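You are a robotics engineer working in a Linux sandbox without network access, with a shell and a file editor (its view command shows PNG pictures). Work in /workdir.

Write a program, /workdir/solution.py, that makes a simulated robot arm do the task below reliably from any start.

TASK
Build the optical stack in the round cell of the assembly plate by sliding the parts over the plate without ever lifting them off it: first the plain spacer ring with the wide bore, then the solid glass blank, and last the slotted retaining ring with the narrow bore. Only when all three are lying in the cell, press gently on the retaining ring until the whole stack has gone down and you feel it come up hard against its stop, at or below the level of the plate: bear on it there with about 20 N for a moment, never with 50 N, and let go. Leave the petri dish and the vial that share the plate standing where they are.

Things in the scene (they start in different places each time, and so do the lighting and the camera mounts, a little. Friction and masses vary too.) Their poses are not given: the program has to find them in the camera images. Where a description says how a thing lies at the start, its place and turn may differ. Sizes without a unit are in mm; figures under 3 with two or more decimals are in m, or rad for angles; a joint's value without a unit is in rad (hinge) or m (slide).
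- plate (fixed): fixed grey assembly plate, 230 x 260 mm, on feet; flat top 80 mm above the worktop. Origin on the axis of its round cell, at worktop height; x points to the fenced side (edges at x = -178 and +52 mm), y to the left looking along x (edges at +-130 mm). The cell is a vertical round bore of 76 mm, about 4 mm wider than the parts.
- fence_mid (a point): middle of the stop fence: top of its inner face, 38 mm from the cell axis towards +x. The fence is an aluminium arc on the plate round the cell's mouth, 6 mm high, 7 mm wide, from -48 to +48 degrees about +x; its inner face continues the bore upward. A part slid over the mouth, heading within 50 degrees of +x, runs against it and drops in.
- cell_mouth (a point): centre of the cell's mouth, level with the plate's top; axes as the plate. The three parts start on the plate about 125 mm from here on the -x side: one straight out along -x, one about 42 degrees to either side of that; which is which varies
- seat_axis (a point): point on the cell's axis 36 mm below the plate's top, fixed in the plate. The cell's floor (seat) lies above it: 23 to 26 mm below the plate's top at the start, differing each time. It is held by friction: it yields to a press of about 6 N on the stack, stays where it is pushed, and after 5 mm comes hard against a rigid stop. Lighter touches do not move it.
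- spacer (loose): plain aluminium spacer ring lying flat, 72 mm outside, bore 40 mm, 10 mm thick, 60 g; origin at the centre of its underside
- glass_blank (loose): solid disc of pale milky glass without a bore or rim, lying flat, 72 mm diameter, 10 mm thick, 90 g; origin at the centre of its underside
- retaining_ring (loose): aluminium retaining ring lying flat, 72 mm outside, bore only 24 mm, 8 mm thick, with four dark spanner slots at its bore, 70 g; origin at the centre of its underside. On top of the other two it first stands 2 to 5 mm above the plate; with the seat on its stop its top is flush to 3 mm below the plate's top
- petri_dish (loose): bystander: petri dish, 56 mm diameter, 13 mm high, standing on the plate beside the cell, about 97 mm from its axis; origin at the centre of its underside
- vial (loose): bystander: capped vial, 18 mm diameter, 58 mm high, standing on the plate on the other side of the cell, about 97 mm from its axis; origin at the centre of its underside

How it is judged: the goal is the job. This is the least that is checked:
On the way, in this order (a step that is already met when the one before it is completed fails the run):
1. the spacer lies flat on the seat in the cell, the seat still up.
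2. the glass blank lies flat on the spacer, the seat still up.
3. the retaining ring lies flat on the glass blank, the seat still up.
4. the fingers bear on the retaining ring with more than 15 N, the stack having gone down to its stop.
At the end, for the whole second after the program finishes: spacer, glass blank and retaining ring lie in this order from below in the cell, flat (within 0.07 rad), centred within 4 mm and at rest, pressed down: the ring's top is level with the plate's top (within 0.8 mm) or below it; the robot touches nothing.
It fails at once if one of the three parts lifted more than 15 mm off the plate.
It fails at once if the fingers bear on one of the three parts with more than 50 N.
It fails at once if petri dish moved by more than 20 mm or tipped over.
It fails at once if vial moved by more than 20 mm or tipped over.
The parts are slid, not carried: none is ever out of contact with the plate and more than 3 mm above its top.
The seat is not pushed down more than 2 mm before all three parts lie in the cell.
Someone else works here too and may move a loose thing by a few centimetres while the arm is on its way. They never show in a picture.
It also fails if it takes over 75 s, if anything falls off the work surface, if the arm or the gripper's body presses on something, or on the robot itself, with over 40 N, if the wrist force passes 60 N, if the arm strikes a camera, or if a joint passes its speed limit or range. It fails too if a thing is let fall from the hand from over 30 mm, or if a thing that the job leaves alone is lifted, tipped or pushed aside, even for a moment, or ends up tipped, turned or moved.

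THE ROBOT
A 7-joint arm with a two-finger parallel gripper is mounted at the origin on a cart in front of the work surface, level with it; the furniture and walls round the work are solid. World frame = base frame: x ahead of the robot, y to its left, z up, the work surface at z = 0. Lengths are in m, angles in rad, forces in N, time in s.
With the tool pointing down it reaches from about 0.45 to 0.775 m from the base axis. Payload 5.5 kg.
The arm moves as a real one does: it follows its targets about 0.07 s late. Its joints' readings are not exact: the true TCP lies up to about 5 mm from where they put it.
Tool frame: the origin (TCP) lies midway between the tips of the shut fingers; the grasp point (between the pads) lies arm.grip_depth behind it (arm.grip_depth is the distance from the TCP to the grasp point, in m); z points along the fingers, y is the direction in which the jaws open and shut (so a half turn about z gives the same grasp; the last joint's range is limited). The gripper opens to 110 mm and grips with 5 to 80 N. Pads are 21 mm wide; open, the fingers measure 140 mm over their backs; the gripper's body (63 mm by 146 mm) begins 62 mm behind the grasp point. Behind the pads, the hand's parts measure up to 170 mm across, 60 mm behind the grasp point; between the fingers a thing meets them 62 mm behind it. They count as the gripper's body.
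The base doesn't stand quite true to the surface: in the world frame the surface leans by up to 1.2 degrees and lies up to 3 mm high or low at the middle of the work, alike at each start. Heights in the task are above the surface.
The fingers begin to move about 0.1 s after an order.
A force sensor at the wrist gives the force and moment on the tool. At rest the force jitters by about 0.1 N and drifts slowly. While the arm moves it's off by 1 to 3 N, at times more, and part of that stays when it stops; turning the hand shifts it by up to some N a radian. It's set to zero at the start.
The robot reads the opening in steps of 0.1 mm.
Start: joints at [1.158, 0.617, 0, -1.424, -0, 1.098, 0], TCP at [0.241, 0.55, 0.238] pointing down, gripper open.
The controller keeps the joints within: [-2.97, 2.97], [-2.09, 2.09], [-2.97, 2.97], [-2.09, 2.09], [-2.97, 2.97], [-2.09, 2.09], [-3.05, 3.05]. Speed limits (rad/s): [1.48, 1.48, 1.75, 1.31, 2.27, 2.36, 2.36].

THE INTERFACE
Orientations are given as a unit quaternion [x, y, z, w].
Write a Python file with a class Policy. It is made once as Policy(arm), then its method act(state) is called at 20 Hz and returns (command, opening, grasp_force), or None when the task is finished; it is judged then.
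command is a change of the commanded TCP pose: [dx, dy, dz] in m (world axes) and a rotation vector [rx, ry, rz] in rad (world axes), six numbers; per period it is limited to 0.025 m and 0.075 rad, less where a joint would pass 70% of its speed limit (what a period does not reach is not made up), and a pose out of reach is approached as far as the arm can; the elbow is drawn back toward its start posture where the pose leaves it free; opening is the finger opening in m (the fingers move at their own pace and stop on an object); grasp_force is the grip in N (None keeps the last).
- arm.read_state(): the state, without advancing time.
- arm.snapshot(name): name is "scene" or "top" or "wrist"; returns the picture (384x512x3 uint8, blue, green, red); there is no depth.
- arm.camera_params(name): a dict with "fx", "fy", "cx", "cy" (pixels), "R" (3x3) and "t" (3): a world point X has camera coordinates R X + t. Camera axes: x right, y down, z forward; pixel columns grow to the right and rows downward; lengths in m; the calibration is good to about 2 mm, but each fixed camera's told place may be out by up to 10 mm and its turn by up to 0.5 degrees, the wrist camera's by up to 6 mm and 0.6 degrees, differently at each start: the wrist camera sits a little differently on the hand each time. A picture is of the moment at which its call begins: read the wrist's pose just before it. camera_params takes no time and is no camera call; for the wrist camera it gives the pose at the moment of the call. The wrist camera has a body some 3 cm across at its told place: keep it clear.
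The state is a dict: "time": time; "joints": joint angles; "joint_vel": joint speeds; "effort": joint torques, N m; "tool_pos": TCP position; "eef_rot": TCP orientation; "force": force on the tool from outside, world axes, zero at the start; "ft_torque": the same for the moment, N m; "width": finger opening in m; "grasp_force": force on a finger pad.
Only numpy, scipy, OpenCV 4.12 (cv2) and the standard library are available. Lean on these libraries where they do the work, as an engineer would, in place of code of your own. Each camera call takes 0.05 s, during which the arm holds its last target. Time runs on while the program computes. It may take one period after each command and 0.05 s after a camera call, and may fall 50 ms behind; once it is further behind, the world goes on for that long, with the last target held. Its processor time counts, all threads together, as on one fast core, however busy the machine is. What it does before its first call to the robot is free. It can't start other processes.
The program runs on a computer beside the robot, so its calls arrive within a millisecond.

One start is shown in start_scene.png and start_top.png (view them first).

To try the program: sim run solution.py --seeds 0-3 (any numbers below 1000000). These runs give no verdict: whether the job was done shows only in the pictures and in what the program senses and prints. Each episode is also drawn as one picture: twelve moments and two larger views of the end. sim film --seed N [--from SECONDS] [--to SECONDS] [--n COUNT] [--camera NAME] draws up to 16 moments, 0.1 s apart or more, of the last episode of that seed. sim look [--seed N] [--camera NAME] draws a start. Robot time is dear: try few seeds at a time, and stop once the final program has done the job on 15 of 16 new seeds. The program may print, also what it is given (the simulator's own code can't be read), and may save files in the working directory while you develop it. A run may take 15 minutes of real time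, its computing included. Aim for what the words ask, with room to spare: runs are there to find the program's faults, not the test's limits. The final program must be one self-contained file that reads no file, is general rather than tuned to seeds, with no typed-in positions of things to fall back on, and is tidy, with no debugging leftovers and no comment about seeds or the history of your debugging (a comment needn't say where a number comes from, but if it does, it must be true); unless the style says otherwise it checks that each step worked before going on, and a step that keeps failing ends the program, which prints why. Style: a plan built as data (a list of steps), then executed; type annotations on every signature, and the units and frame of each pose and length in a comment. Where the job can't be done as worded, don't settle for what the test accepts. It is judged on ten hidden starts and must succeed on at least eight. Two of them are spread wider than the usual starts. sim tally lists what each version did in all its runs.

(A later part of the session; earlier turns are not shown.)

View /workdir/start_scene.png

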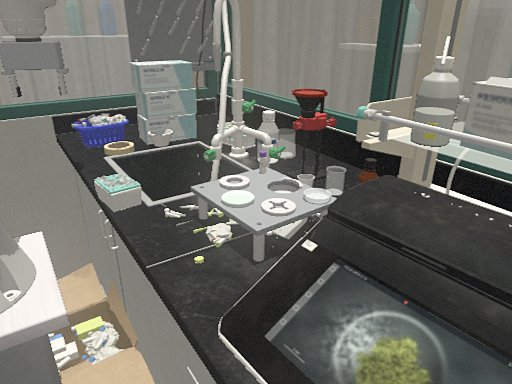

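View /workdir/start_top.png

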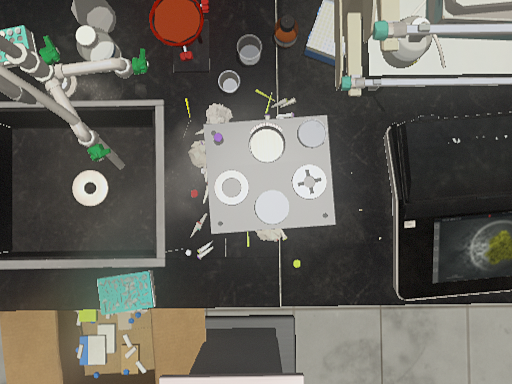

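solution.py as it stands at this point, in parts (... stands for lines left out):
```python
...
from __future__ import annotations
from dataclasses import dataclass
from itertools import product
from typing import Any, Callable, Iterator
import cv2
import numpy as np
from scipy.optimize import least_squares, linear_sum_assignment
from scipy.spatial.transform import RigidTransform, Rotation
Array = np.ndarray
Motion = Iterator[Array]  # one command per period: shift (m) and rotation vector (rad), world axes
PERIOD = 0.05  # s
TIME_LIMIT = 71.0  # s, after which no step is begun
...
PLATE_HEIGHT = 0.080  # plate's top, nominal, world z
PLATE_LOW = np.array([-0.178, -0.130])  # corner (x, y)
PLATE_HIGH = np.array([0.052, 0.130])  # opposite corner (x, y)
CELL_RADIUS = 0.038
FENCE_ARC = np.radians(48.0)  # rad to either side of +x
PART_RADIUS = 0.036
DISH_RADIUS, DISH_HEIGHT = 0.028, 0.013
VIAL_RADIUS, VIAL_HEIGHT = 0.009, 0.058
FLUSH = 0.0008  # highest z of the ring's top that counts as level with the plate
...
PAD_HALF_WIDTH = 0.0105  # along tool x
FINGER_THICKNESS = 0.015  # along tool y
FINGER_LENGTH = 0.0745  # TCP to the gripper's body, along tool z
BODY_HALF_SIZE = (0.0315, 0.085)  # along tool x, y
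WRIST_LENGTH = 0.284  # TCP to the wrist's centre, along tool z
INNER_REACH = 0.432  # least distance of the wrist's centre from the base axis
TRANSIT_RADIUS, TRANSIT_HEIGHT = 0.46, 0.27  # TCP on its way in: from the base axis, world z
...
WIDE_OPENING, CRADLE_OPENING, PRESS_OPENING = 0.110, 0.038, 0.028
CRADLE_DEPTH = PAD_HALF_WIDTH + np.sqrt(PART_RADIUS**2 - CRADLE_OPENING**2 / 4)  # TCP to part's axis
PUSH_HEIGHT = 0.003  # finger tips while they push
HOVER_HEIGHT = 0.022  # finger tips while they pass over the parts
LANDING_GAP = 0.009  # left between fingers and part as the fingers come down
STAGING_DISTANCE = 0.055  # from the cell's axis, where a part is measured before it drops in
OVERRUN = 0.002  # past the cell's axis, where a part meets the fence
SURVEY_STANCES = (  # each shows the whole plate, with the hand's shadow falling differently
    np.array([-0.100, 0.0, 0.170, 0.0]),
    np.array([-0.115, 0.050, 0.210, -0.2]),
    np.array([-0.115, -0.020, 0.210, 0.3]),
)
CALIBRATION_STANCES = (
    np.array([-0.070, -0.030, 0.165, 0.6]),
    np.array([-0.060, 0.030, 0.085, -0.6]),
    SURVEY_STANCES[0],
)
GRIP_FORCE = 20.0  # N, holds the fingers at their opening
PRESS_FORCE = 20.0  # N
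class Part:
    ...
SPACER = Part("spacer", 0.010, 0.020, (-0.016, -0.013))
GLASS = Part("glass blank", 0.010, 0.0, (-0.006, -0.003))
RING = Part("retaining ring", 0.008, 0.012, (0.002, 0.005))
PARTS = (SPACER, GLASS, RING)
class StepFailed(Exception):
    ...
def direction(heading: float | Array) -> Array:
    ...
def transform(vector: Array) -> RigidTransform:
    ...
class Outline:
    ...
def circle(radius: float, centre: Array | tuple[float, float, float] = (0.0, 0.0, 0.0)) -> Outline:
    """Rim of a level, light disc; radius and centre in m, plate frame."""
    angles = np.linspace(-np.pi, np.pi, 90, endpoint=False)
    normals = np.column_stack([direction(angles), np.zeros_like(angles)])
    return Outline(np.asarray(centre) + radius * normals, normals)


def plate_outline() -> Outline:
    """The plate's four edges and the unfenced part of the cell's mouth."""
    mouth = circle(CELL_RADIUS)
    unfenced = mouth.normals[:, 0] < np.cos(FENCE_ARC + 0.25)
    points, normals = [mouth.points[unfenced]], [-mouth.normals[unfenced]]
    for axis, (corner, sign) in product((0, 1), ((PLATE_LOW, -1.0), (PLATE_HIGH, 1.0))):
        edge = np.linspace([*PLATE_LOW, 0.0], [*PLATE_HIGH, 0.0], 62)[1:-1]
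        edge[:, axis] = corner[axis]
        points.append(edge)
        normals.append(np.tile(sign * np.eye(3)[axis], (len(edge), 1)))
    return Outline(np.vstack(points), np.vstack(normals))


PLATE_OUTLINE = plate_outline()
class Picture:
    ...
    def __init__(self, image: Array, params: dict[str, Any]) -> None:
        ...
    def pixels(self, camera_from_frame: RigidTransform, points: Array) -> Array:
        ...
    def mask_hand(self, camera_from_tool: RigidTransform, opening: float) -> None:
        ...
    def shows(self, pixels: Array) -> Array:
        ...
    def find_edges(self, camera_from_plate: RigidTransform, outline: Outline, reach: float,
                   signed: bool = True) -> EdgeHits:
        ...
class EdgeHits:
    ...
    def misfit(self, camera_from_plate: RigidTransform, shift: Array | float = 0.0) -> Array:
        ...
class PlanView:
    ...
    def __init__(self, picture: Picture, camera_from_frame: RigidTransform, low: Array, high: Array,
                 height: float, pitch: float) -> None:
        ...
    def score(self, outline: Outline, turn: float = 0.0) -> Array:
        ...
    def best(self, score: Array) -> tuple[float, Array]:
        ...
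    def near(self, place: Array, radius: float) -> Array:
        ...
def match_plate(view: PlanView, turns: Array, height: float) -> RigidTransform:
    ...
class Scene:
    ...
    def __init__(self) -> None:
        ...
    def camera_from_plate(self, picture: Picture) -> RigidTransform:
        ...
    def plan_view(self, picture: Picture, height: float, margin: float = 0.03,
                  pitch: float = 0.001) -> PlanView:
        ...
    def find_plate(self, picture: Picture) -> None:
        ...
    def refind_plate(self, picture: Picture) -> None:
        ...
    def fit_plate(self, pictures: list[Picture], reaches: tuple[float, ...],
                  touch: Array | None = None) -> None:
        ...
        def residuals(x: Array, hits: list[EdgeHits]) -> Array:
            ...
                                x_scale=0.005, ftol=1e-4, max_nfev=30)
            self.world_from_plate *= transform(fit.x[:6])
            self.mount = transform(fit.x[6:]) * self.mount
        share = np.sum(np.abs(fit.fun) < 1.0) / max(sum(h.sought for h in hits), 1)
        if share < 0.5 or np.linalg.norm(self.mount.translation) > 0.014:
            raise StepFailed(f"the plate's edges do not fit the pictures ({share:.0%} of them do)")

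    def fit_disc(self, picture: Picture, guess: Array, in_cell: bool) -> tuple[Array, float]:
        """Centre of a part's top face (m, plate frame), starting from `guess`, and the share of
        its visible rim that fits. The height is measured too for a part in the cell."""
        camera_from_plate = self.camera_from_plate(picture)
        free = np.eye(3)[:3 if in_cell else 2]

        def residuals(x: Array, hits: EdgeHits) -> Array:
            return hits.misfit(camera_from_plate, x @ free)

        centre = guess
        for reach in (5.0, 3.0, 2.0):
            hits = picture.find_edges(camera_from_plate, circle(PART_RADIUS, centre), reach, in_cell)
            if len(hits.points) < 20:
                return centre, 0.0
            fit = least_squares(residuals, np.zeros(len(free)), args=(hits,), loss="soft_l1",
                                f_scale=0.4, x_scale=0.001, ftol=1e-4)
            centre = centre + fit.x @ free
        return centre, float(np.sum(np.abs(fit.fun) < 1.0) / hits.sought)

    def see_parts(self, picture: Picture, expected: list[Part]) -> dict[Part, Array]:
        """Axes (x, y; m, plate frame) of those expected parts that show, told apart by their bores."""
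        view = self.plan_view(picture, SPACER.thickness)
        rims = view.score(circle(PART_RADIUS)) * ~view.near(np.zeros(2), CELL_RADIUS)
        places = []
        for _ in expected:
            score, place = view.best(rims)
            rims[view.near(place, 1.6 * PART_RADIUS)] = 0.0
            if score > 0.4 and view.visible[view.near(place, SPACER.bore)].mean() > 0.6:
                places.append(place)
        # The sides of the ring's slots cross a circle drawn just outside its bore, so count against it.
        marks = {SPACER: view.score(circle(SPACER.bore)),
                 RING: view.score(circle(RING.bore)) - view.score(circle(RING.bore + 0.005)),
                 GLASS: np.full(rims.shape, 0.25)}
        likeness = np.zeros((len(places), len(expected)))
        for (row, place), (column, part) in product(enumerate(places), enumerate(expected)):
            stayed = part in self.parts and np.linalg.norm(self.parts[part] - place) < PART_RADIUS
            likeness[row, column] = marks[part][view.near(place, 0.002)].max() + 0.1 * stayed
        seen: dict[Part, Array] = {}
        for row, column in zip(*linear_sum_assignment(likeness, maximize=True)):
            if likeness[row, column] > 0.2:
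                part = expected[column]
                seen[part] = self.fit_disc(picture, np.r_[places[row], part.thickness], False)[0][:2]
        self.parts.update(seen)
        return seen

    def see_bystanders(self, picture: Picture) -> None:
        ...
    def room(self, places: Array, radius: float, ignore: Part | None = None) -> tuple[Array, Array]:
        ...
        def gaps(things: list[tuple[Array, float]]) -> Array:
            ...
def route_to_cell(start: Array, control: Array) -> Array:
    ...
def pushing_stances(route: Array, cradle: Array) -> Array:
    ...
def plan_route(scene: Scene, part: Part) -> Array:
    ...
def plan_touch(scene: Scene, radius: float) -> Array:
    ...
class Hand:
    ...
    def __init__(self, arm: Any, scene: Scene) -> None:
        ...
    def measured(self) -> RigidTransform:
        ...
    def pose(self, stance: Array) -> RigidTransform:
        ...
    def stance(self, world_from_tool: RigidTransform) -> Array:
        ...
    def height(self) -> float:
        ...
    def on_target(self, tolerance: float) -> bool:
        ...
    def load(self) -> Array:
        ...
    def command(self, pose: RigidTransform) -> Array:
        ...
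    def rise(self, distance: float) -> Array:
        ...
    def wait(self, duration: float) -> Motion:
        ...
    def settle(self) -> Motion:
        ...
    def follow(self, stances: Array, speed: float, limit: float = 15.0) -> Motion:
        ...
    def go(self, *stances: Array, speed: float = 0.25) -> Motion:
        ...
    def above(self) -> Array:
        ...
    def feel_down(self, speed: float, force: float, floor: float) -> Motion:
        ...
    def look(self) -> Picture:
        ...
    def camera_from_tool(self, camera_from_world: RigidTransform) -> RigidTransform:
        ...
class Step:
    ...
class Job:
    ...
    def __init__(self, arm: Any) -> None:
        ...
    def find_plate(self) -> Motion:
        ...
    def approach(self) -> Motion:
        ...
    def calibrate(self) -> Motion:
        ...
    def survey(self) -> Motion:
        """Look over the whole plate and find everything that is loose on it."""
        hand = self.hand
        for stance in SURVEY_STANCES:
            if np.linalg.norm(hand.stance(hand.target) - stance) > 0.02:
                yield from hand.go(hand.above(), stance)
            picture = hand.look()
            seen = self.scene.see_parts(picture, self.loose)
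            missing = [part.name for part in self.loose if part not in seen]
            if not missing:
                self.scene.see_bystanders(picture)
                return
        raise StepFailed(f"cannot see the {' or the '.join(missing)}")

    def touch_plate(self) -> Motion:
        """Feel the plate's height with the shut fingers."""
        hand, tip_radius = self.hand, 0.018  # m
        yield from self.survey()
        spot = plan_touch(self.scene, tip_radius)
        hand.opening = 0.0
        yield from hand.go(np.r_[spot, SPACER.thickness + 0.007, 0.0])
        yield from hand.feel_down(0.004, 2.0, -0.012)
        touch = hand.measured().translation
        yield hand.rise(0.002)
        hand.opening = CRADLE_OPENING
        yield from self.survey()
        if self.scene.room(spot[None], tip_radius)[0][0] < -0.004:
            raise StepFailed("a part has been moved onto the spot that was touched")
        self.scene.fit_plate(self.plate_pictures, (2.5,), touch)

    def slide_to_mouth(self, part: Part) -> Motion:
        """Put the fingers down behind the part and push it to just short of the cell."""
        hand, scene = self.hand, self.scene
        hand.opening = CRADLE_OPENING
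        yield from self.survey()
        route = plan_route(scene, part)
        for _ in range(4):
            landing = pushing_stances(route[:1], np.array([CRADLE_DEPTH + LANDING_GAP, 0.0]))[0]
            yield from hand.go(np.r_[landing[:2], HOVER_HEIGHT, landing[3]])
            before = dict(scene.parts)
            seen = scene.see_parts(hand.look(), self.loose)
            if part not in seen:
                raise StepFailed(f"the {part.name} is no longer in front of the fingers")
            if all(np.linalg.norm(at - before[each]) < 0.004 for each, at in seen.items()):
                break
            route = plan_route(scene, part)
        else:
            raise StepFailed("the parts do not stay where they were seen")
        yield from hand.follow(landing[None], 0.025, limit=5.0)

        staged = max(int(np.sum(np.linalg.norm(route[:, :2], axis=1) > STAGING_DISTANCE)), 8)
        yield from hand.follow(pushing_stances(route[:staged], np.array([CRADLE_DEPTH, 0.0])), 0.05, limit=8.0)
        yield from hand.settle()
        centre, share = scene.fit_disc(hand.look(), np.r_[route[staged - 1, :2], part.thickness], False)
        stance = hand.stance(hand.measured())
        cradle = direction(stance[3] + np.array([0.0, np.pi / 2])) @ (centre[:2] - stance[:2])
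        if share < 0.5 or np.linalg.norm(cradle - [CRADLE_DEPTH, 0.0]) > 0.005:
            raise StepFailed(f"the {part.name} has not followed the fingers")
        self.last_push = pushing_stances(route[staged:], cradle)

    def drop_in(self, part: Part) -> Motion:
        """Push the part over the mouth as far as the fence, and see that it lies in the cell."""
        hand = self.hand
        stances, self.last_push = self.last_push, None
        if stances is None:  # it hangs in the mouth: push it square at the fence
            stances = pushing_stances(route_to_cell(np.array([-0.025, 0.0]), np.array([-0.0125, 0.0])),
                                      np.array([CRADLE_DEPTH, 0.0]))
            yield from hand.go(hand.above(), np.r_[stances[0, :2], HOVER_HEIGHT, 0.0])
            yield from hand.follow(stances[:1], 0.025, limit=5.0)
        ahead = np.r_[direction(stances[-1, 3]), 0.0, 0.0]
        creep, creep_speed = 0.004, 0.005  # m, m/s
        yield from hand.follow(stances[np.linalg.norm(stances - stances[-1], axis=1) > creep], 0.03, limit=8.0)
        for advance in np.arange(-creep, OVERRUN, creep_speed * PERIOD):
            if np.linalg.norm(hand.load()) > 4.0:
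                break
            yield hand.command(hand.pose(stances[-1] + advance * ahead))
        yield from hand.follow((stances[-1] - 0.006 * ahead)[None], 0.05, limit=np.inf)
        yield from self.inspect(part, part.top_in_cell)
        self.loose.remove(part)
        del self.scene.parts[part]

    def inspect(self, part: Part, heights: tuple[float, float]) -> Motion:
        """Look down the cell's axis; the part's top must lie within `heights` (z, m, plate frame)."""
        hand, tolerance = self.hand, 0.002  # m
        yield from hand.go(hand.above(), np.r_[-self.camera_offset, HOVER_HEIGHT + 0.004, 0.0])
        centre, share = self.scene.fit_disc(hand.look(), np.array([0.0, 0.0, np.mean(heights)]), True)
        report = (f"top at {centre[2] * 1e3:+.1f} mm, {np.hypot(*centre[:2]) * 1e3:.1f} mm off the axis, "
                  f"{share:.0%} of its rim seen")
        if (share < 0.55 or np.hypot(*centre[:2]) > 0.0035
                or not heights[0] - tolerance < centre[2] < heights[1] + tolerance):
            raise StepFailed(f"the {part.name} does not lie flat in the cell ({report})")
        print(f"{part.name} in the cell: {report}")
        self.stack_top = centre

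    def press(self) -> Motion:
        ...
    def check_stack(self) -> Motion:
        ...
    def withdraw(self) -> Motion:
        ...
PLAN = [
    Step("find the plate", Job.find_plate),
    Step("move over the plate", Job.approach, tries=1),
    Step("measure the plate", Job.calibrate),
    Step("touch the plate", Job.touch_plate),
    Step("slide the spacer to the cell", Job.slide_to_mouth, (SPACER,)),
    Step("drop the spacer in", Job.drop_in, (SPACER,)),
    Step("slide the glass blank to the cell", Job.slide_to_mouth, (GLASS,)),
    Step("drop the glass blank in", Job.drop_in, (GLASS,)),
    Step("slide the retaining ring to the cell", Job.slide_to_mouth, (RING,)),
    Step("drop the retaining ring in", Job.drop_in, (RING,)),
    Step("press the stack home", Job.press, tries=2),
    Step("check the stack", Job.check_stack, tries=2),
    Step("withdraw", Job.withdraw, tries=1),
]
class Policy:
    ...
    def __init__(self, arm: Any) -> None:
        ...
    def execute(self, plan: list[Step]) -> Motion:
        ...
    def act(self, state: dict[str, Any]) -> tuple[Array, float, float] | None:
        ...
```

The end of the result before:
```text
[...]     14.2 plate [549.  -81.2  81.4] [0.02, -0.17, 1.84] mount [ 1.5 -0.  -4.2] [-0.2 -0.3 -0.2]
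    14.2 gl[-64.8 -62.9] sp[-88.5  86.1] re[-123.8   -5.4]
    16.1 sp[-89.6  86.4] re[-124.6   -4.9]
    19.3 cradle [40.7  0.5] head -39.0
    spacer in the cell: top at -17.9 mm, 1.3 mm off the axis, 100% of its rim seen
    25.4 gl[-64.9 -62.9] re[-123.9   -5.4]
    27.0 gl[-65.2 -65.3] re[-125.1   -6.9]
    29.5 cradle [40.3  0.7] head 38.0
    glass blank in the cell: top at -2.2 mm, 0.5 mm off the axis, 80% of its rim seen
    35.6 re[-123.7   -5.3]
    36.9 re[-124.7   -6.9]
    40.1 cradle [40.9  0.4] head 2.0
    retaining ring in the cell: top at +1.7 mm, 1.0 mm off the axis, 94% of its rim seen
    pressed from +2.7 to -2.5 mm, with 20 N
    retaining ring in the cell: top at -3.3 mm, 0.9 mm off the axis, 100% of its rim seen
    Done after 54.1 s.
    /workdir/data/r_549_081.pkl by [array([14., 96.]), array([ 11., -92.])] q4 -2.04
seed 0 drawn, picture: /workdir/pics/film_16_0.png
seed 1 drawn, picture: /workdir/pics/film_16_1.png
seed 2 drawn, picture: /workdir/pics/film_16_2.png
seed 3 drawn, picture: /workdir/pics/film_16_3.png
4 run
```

```bash
cd /workdir; cat > t4.py <<'E'
import pickle,glob,sys
from solution import *
out=[]
for f in sys.argv[1:]:
    log,pics=pickle.load(open(f,'rb')); k=0
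    for t,im,p,W,M,st in pics[2:]:
        q=Picture(im,p); s=Scene(); s.world_from_plate=RigidTransform.from_matrix(W); s.mount=RigidTransform.from_matrix(M)
        c=s.camera_from_plate(q); o=c.inv().translation
        if np.hypot(*o[:2])>.003 or o[2]>.2: continue
        k+=1
        if k>1 and len(pics)<15: break
        u=np.rint(q.pixels(c,np.zeros((1,3)))[0]).astype(int)
        out.append(cv2.resize(cv2.getRectSubPix(im,(160,160),tuple(u.astype(float))),None,fx=3,fy=3,interpolation=cv2.INTER_NEAREST))
while len(out)%4: out.append(0*out[0])
cv2.imwrite('m.png',np.vstack([np.hstack(out[i:i+4]) for i in range(0,len(out),4)]))
E
python3 t4.py data/r_549_081.pkl data/r_664_122.pkl data/r_658_151.pkl data/r_651_003.pkl
```

View /workdir/m.png

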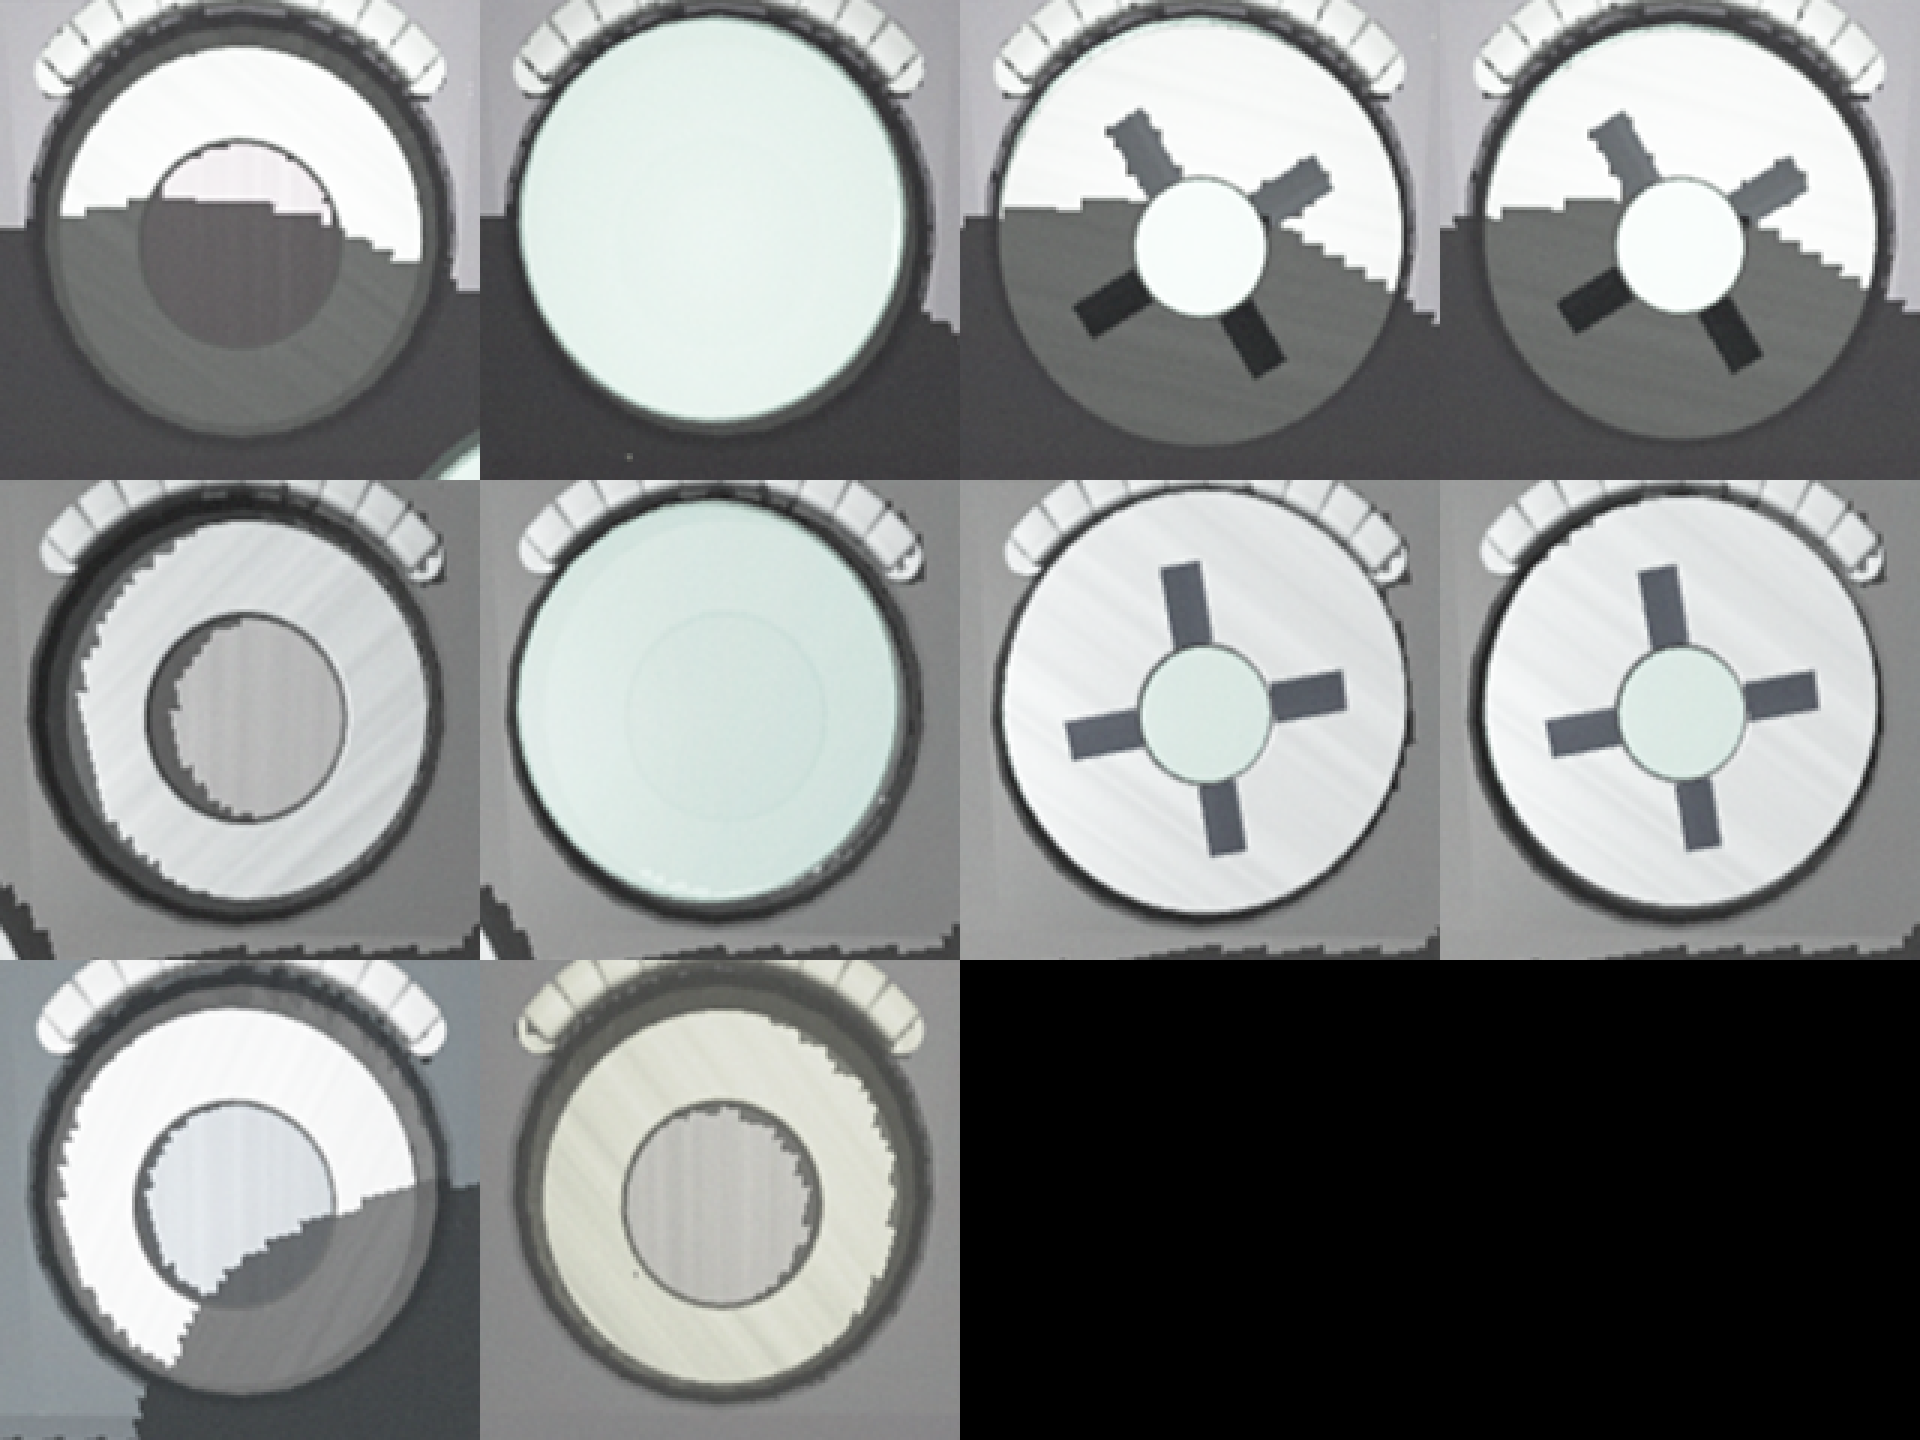

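```bash
cd /workdir; python3 - <<'E'
s=open('solution.py').read()
def rep(a,b):
    global s
    assert s.count(a)==1,a
    s=s.replace(a,b)
rep('''def plate_outline()''','''def top_face(part: Part, centre: Array) -> Outline:
    """Rim and bore of a level part whose top face has this centre (m, plate frame)."""
    rim, bore = circle(PART_RADIUS, centre), circle(part.bore, centre)
    if not part.bore:
        return rim
    return Outline(np.vstack([rim.points, bore.points]), np.vstack([rim.normals, -bore.normals]))


def plate_outline()''')
rep('''    def fit_disc(self, picture: Picture, guess: Array, in_cell: bool) -> tuple[Array, float]:
        """Centre of a part's top face (m, plate frame), starting from `guess`, and the share of
        its visible rim that fits.''','''    def fit_part(self, picture: Picture, part: Part, guess: Array, in_cell: bool) -> tuple[Array, float]:
        """Centre of a part's top face (m, plate frame), starting from `guess`, and the share of
        its visible edges that fit.''')
rep("circle(PART_RADIUS, centre), reach","top_face(part, centre), reach")
rep("self.fit_disc(picture, ","self.fit_part(picture, part, ")
rep("scene.fit_disc(hand.look(), np.r_","scene.fit_part(hand.look(), part, np.r_")
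rep("scene.fit_disc(hand.look(), np.array","scene.fit_part(hand.look(), part, np.array")
rep("""        hand, tolerance = self.hand, 0.002  # m
""","""        hand = self.hand
        # A part that hangs on the mouth's edge shows higher by half the depth of its underside.
        tolerance = max((part.thickness - np.mean(heights)) / 4, 0.002)  # m
""")
rep("np.hypot(*centre[:2]) > 0.0035","np.hypot(*centre[:2]) > 0.003")
rep("heights[0] - tolerance <","heights[0] - 2 * tolerance <")
rep("of its rim seen","of its edges seen")
rep("feel_down(0.004, 2.0","feel_down(0.006, 2.0")
open('solution.py','w').write(s)
E
cat > t5.py <<'E'
import pickle,glob,sys
from solution import *
np.set_printoptions(precision=1,suppress=True,linewidth=200)
for f in sys.argv[1:]:
    log,pics=pickle.load(open(f,'rb')); k=0; print(f)
    for t,im,p,W,M,st in pics[4:]:
        q=Picture(im,p); s=Scene(); s.world_from_plate=RigidTransform.from_matrix(W); s.mount=RigidTransform.from_matrix(M)
        T=RigidTransform.from_components(st['tool_pos'],Rotation.from_quat(st['eef_rot']))
        q.mask_hand(s.mount*q.camera_from_world*T,st['width'])
        c=s.camera_from_plate(q); o=c.inv().translation
        z=(s.world_from_plate.inv()*T).translation[2]
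        if z<.008:
            h=q.find_edges(c,PLATE_OUTLINE,5); r=least_squares(lambda x:h.misfit(c,np.r_[x,0]),[0,0],loss='cauchy',f_scale=.5,x_scale=.001)
            print('   cradle pic plate shift',r.x*1e3,len(h.points),np.mean(abs(r.fun)<1).round(2))
        if np.hypot(*o[:2])>.003 or o[2]>.2: continue
        part=PARTS[min(k,2)] if len(pics)>15 else SPACER; zz=np.mean(part.top_in_cell) if k<3 else -.0015; k+=1
        cc,sh=s.fit_part(q,part,np.array([0,0,zz]),True); print(part.name,cc*1e3,round(sh,2))
E
python3 t5.py data/r_*
```

```text
data/r_548_081.pkl
data/r_549_081.pkl
   cradle pic plate shift [-0.9  0. ] 61 0.46
spacer [ -1.3  -0.1 -17.4] 0.99
   cradle pic plate shift [-0.9 -0.9] 67 0.61
glass blank [ 0.1  0.4 -2.2] 0.8
   cradle pic plate shift [-0.8 -0.6] 79 0.72
retaining ring [-0.9  0.2  1.9] 0.63
retaining ring [-0.8  0.1 -3.1] 0.62
data/r_651_003.pkl
   cradle pic plate shift [-0.1 -1. ] 78 0.71
spacer [ -1.9  -0.6 -17.7] 0.96
spacer [ -1.8  -0.6 -17.6] 0.94
spacer [ -1.9  -0.6 -17.6] 0.93
data/r_658_151.pkl
   cradle pic plate shift [-1.  -1.3] 77 0.81
spacer [ -1.6   1.1 -16.5] 0.84
spacer [ -1.6   0.9 -16.6] 0.86
spacer [ -1.7   0.9 -16.5] 0.84
data/r_660_096.pkl
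   cradle pic plate shift [-0.2 -0.7] 78 0.72
spacer [ -0.4  -0.5 -15. ] 1.0
   cradle pic plate shift [-0.6 -1.3] 68 0.66
glass blank [-1.7 -0.5 -5.1] 1.0
   cradle pic plate shift [-0.6 -0.5] 55 0.67
retaining ring [ 0.6 -1.   3.6] 0.73
retaining ring [ 0.7 -0.8 -0.7] 0.68
data/r_664_122.pkl
   cradle pic plate shift [-1.2  0.2] 81 0.94
spacer [ -0.2  -1.6 -14.9] 0.98
   cradle pic plate shift [-0.5 -0.6] 79 0.56
glass blank [ 0.8  1.5 -4.5] 0.88
   cradle pic plate shift [-0.2 -0.2] 75 0.75
retaining ring [ 0.7 -0.5  3.2] 0.82
retaining ring [ 0.9 -0.3 -1.4] 0.82
```

```bash
cd /workdir; python3 - <<'E'
s=open('solution.py').read()
def rep(a,b):
    global s
    assert s.count(a)==1,a
    s=s.replace(a,b)
rep('''    """Rim and bore of a level part whose top face has this centre (m, plate frame)."""
    rim, bore = circle(PART_RADIUS, centre), circle(part.bore, centre)
    if not part.bore:
''','''    """Rim of a level part whose top face has this centre (m, plate frame); for the spacer, whose
    rim is shaded deep in the cell, the bore as well."""
    rim, bore = circle(PART_RADIUS, centre), circle(part.bore, centre)
    if part != SPACER:
''')
open('solution.py','w').write(s)
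E
cat > fault.py <<'E'

_d=Job.drop_in
def _short(self,part):
    global OVERRUN
    hit=self.last_push is not None and ((part!=GLASS) if self.scene.world_from_plate.translation[1]<-.1 else (part==GLASS))
    OVERRUN=-0.004 if hit else 0.002
    if hit: self.last_push=self.last_push[np.linalg.norm(self.last_push-self.last_push[-1],axis=1)>0.001]; print('SHORT',part.name)
    yield from _d(self,part)
PLAN[:]=[Step(s.title,_short,s.arguments) if s.action is _d else s for s in PLAN]
E
cat solution.py tail.py fault.py > devf.py; sim run devf.py --seeds 0-1
```

```text
seed 0: ran (58.09 s, 1.19 s of it while the program computed)
  peaks (forces smoothed over 0.04 s; joint_speed as a share of its limit): {'wrist_N': 20.2, 'joint_speed': 0.62}
  printed:
    6.5 plate [ 658.4 -151.7   84.9] [0.1, -0.33, -13.8] mount [3.1 2.1 0.3] [-0.3 -0.5  0.1]
    6.5 sp[-86.6 -89.1] re[-126.6    6.3] gl[-87.2  88.4]
    12.6 sp[-86.8 -89. ] gl[-87.3  88.4] re[-126.7    6.2]
    12.6 plate [ 658.4 -151.6   82. ] [0.07, -0.32, -13.74] mount [ 3.3  3.  -2.4] [-0.2 -0.5  0.1]
    12.6 sp[-86.8 -89.1] gl[-87.2  88.3] re[-126.8    6.2]
    14.6 sp[-87.8 -91.4] re[-127.9    4.5]
    17.8 cradle [40.9  0.8] head 40.0
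    SHORT spacer
    spacer in the cell: top at -17.6 mm, 0.7 mm off the axis, 93% of its edges seen
    22.5 re[-126.7    6.3] gl[-87.2  88.5]
    24.2 gl[-87.5  89.4] re[-126.9    7.4]
    27.4 cradle [39.7  0.2] head -40.0
    glass blank in the cell: top at -3.6 mm, 1.3 mm off the axis, 91% of its edges seen
    33.6 re[-126.9    6.3]
    34.8 re[-127.7    5.4]
    38.1 cradle [40.9  0.2] head -3.0
    SHORT retaining ring
    Try 1 to drop the retaining ring in failed: the retaining ring does not lie flat in the cell (top at -1.0 mm, 1.4 mm off the axis, 43% of its edges seen).
    retaining ring in the cell: top at +0.9 mm, 2.0 mm off the axis, 100% of its edges seen
    pressed from +2.6 to -2.5 mm, with 20 N
    retaining ring in the cell: top at -1.8 mm, 1.2 mm off the axis, 90% of its edges seen
    Done after 56.8 s.
    /workdir/data/r_658_151.pkl by [array([17., 96.]), array([ 11., -96.])] q4 -1.84
seed 1: ran (53.37 s, 1.22 s of it while the program computed)
  peaks (forces smoothed over 0.04 s; joint_speed as a share of its limit): {'wrist_N': 19.79, 'joint_speed': 0.62}
  printed:
    6.0 plate [651.2   3.6  82.8] [0.17, -0.06, 12.81] mount [-3.6  1.   0.3] [-0.3 -0.1  0.1]
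    6.0 gl[-94.  -78.7] re[-69.8  84.8] sp[-127.    -6.4]
    12.0 gl[-94.1 -78.8] re[-69.8  84.8] sp[-127.    -6.5]
    12.0 plate [651.2   3.7  80.7] [0.17, -0.01, 12.85] mount [-3.5  1.7 -1.6] [-0.3 -0.2  0.1]
    12.0 gl[-94.2 -78.9] re[-69.9  84.7] sp[-127.1   -6.6]
    13.6 sp[-127.9   -7.8] gl[-95.2 -79.9]
    16.9 cradle [40.9  0.4] head -8.0
    spacer in the cell: top at -17.7 mm, 1.6 mm off the axis, 95% of its edges seen
    22.6 gl[-94.2 -78.8] re[-69.9  84.7]
    24.2 gl[-95.3 -80.8]
    27.3 cradle [40.1  0.1] head 40.0
    SHORT glass blank
    glass blank in the cell: top at -7.5 mm, 0.4 mm off the axis, 100% of its edges seen
    32.0 re[-69.8  84.8]
    33.8 re[-70.4  85.8]
    36.8 cradle [40.8 -0.5] head -39.0
    retaining ring in the cell: top at -0.1 mm, 1.2 mm off the axis, 100% of its edges seen
    pressed from +1.8 to -3.3 mm, with 20 N
    retaining ring in the cell: top at -4.5 mm, 0.9 mm off the axis, 100% of its edges seen
    Done after 52.1 s.
    /workdir/data/r_651_003.pkl by [array([ 17., -97.]), array([13., 96.])] q4 -1.87
seed 0 drawn, picture: /workdir/pics/film_18_0.png
seed 1 drawn, picture: /workdir/pics/film_18_1.png
2 run
```

```bash
cd /workdir; python3 t4.py data/r_658_151.pkl data/r_651_003.pkl; sim film --seed 1 --from 17.8 --to 20.2 --n 16 --camera wrist
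```

View /workdir/m.png

```text
picture: /workdir/pics/part_0_1.png
```

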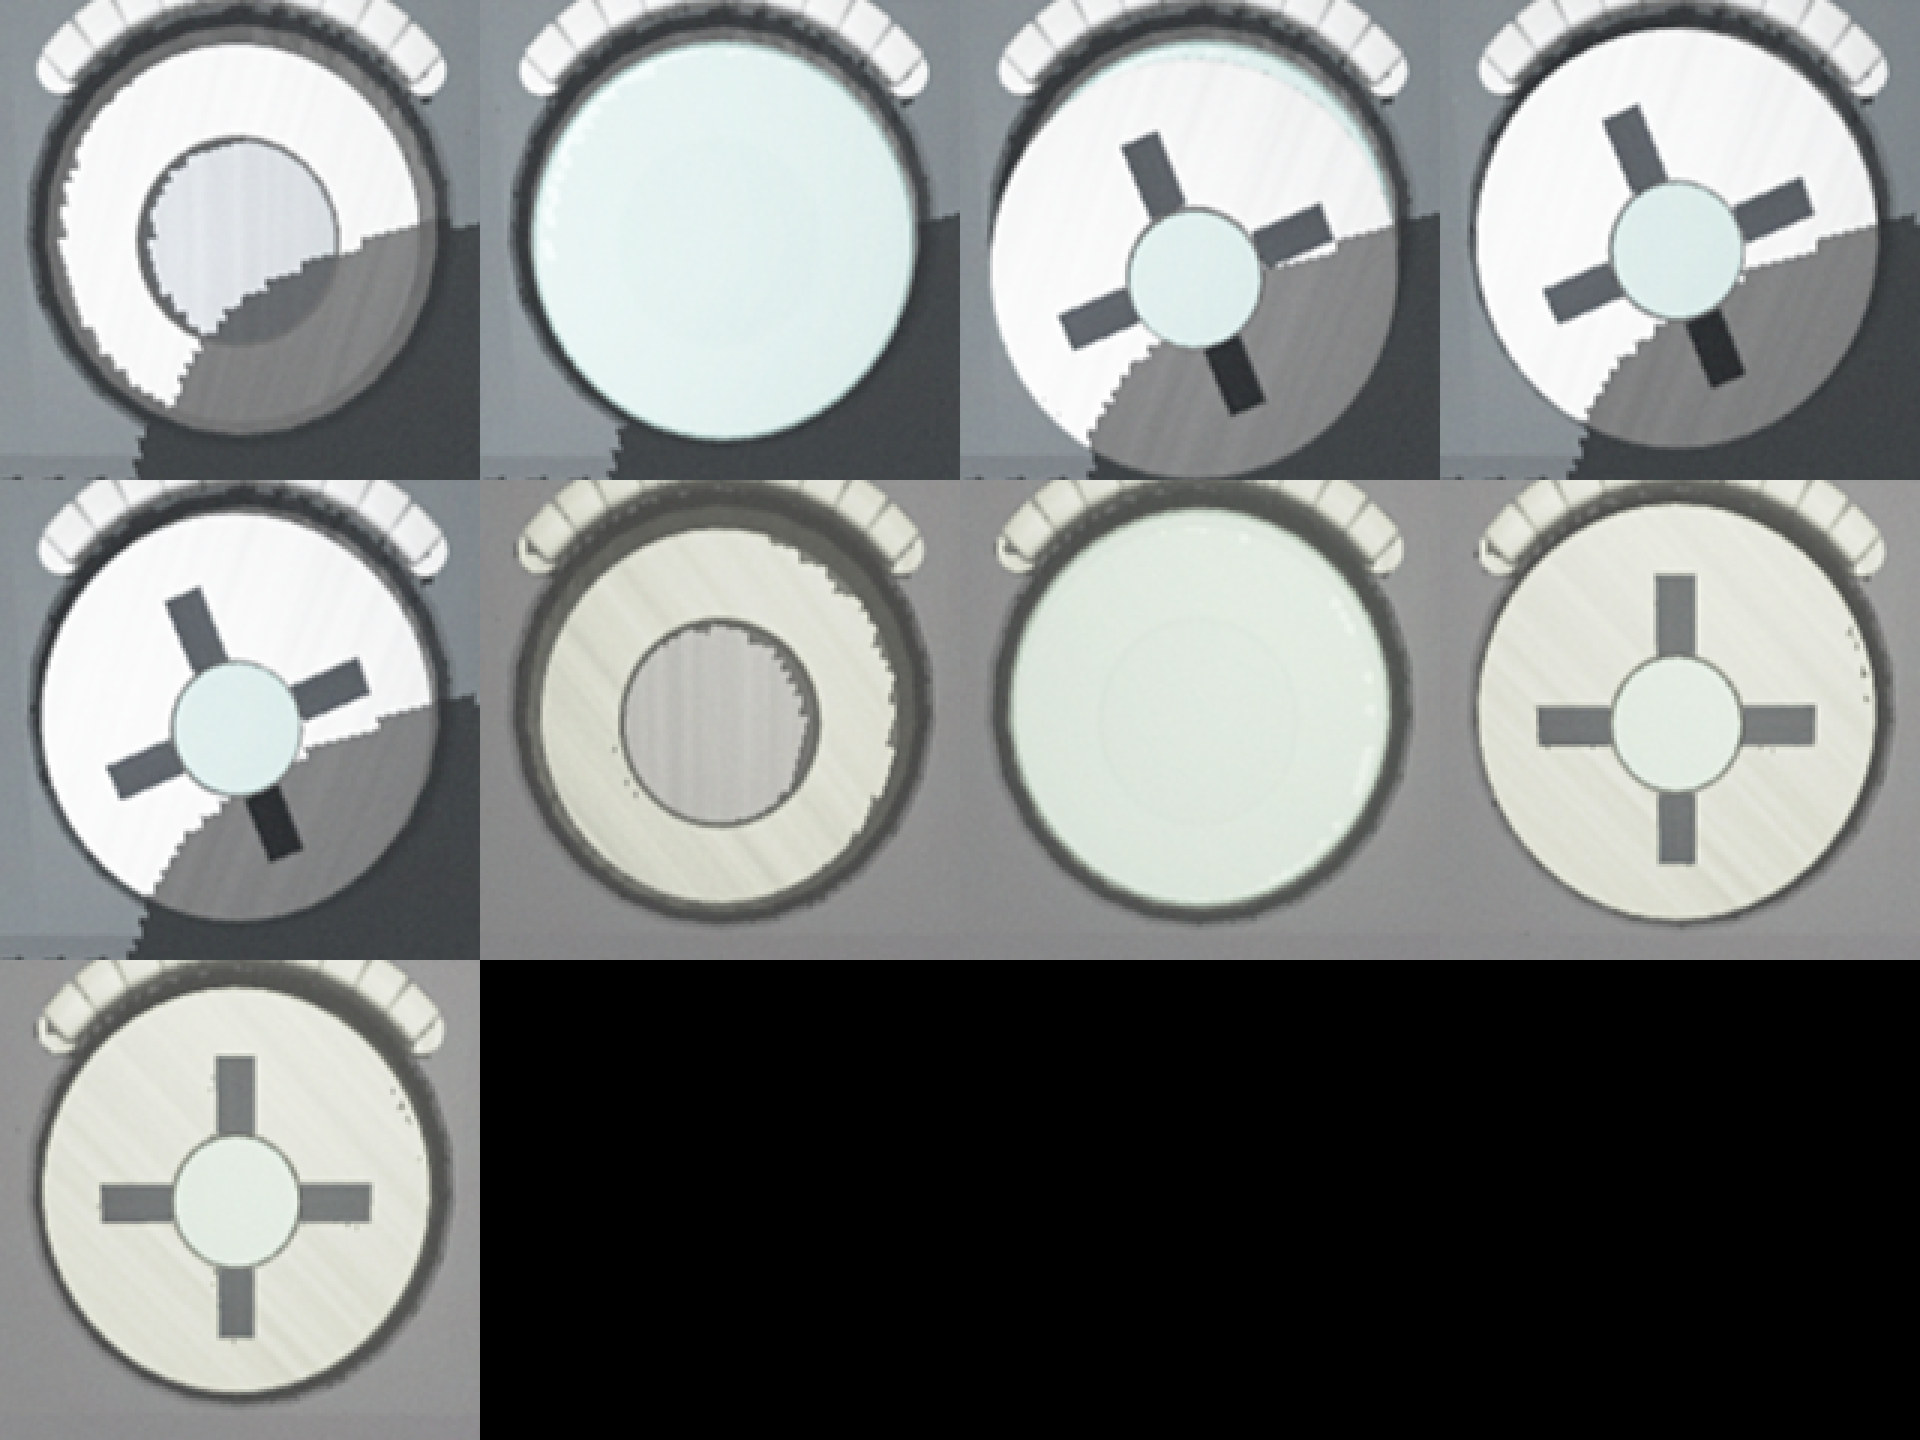

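View /workdir/pics/part_0_1.png

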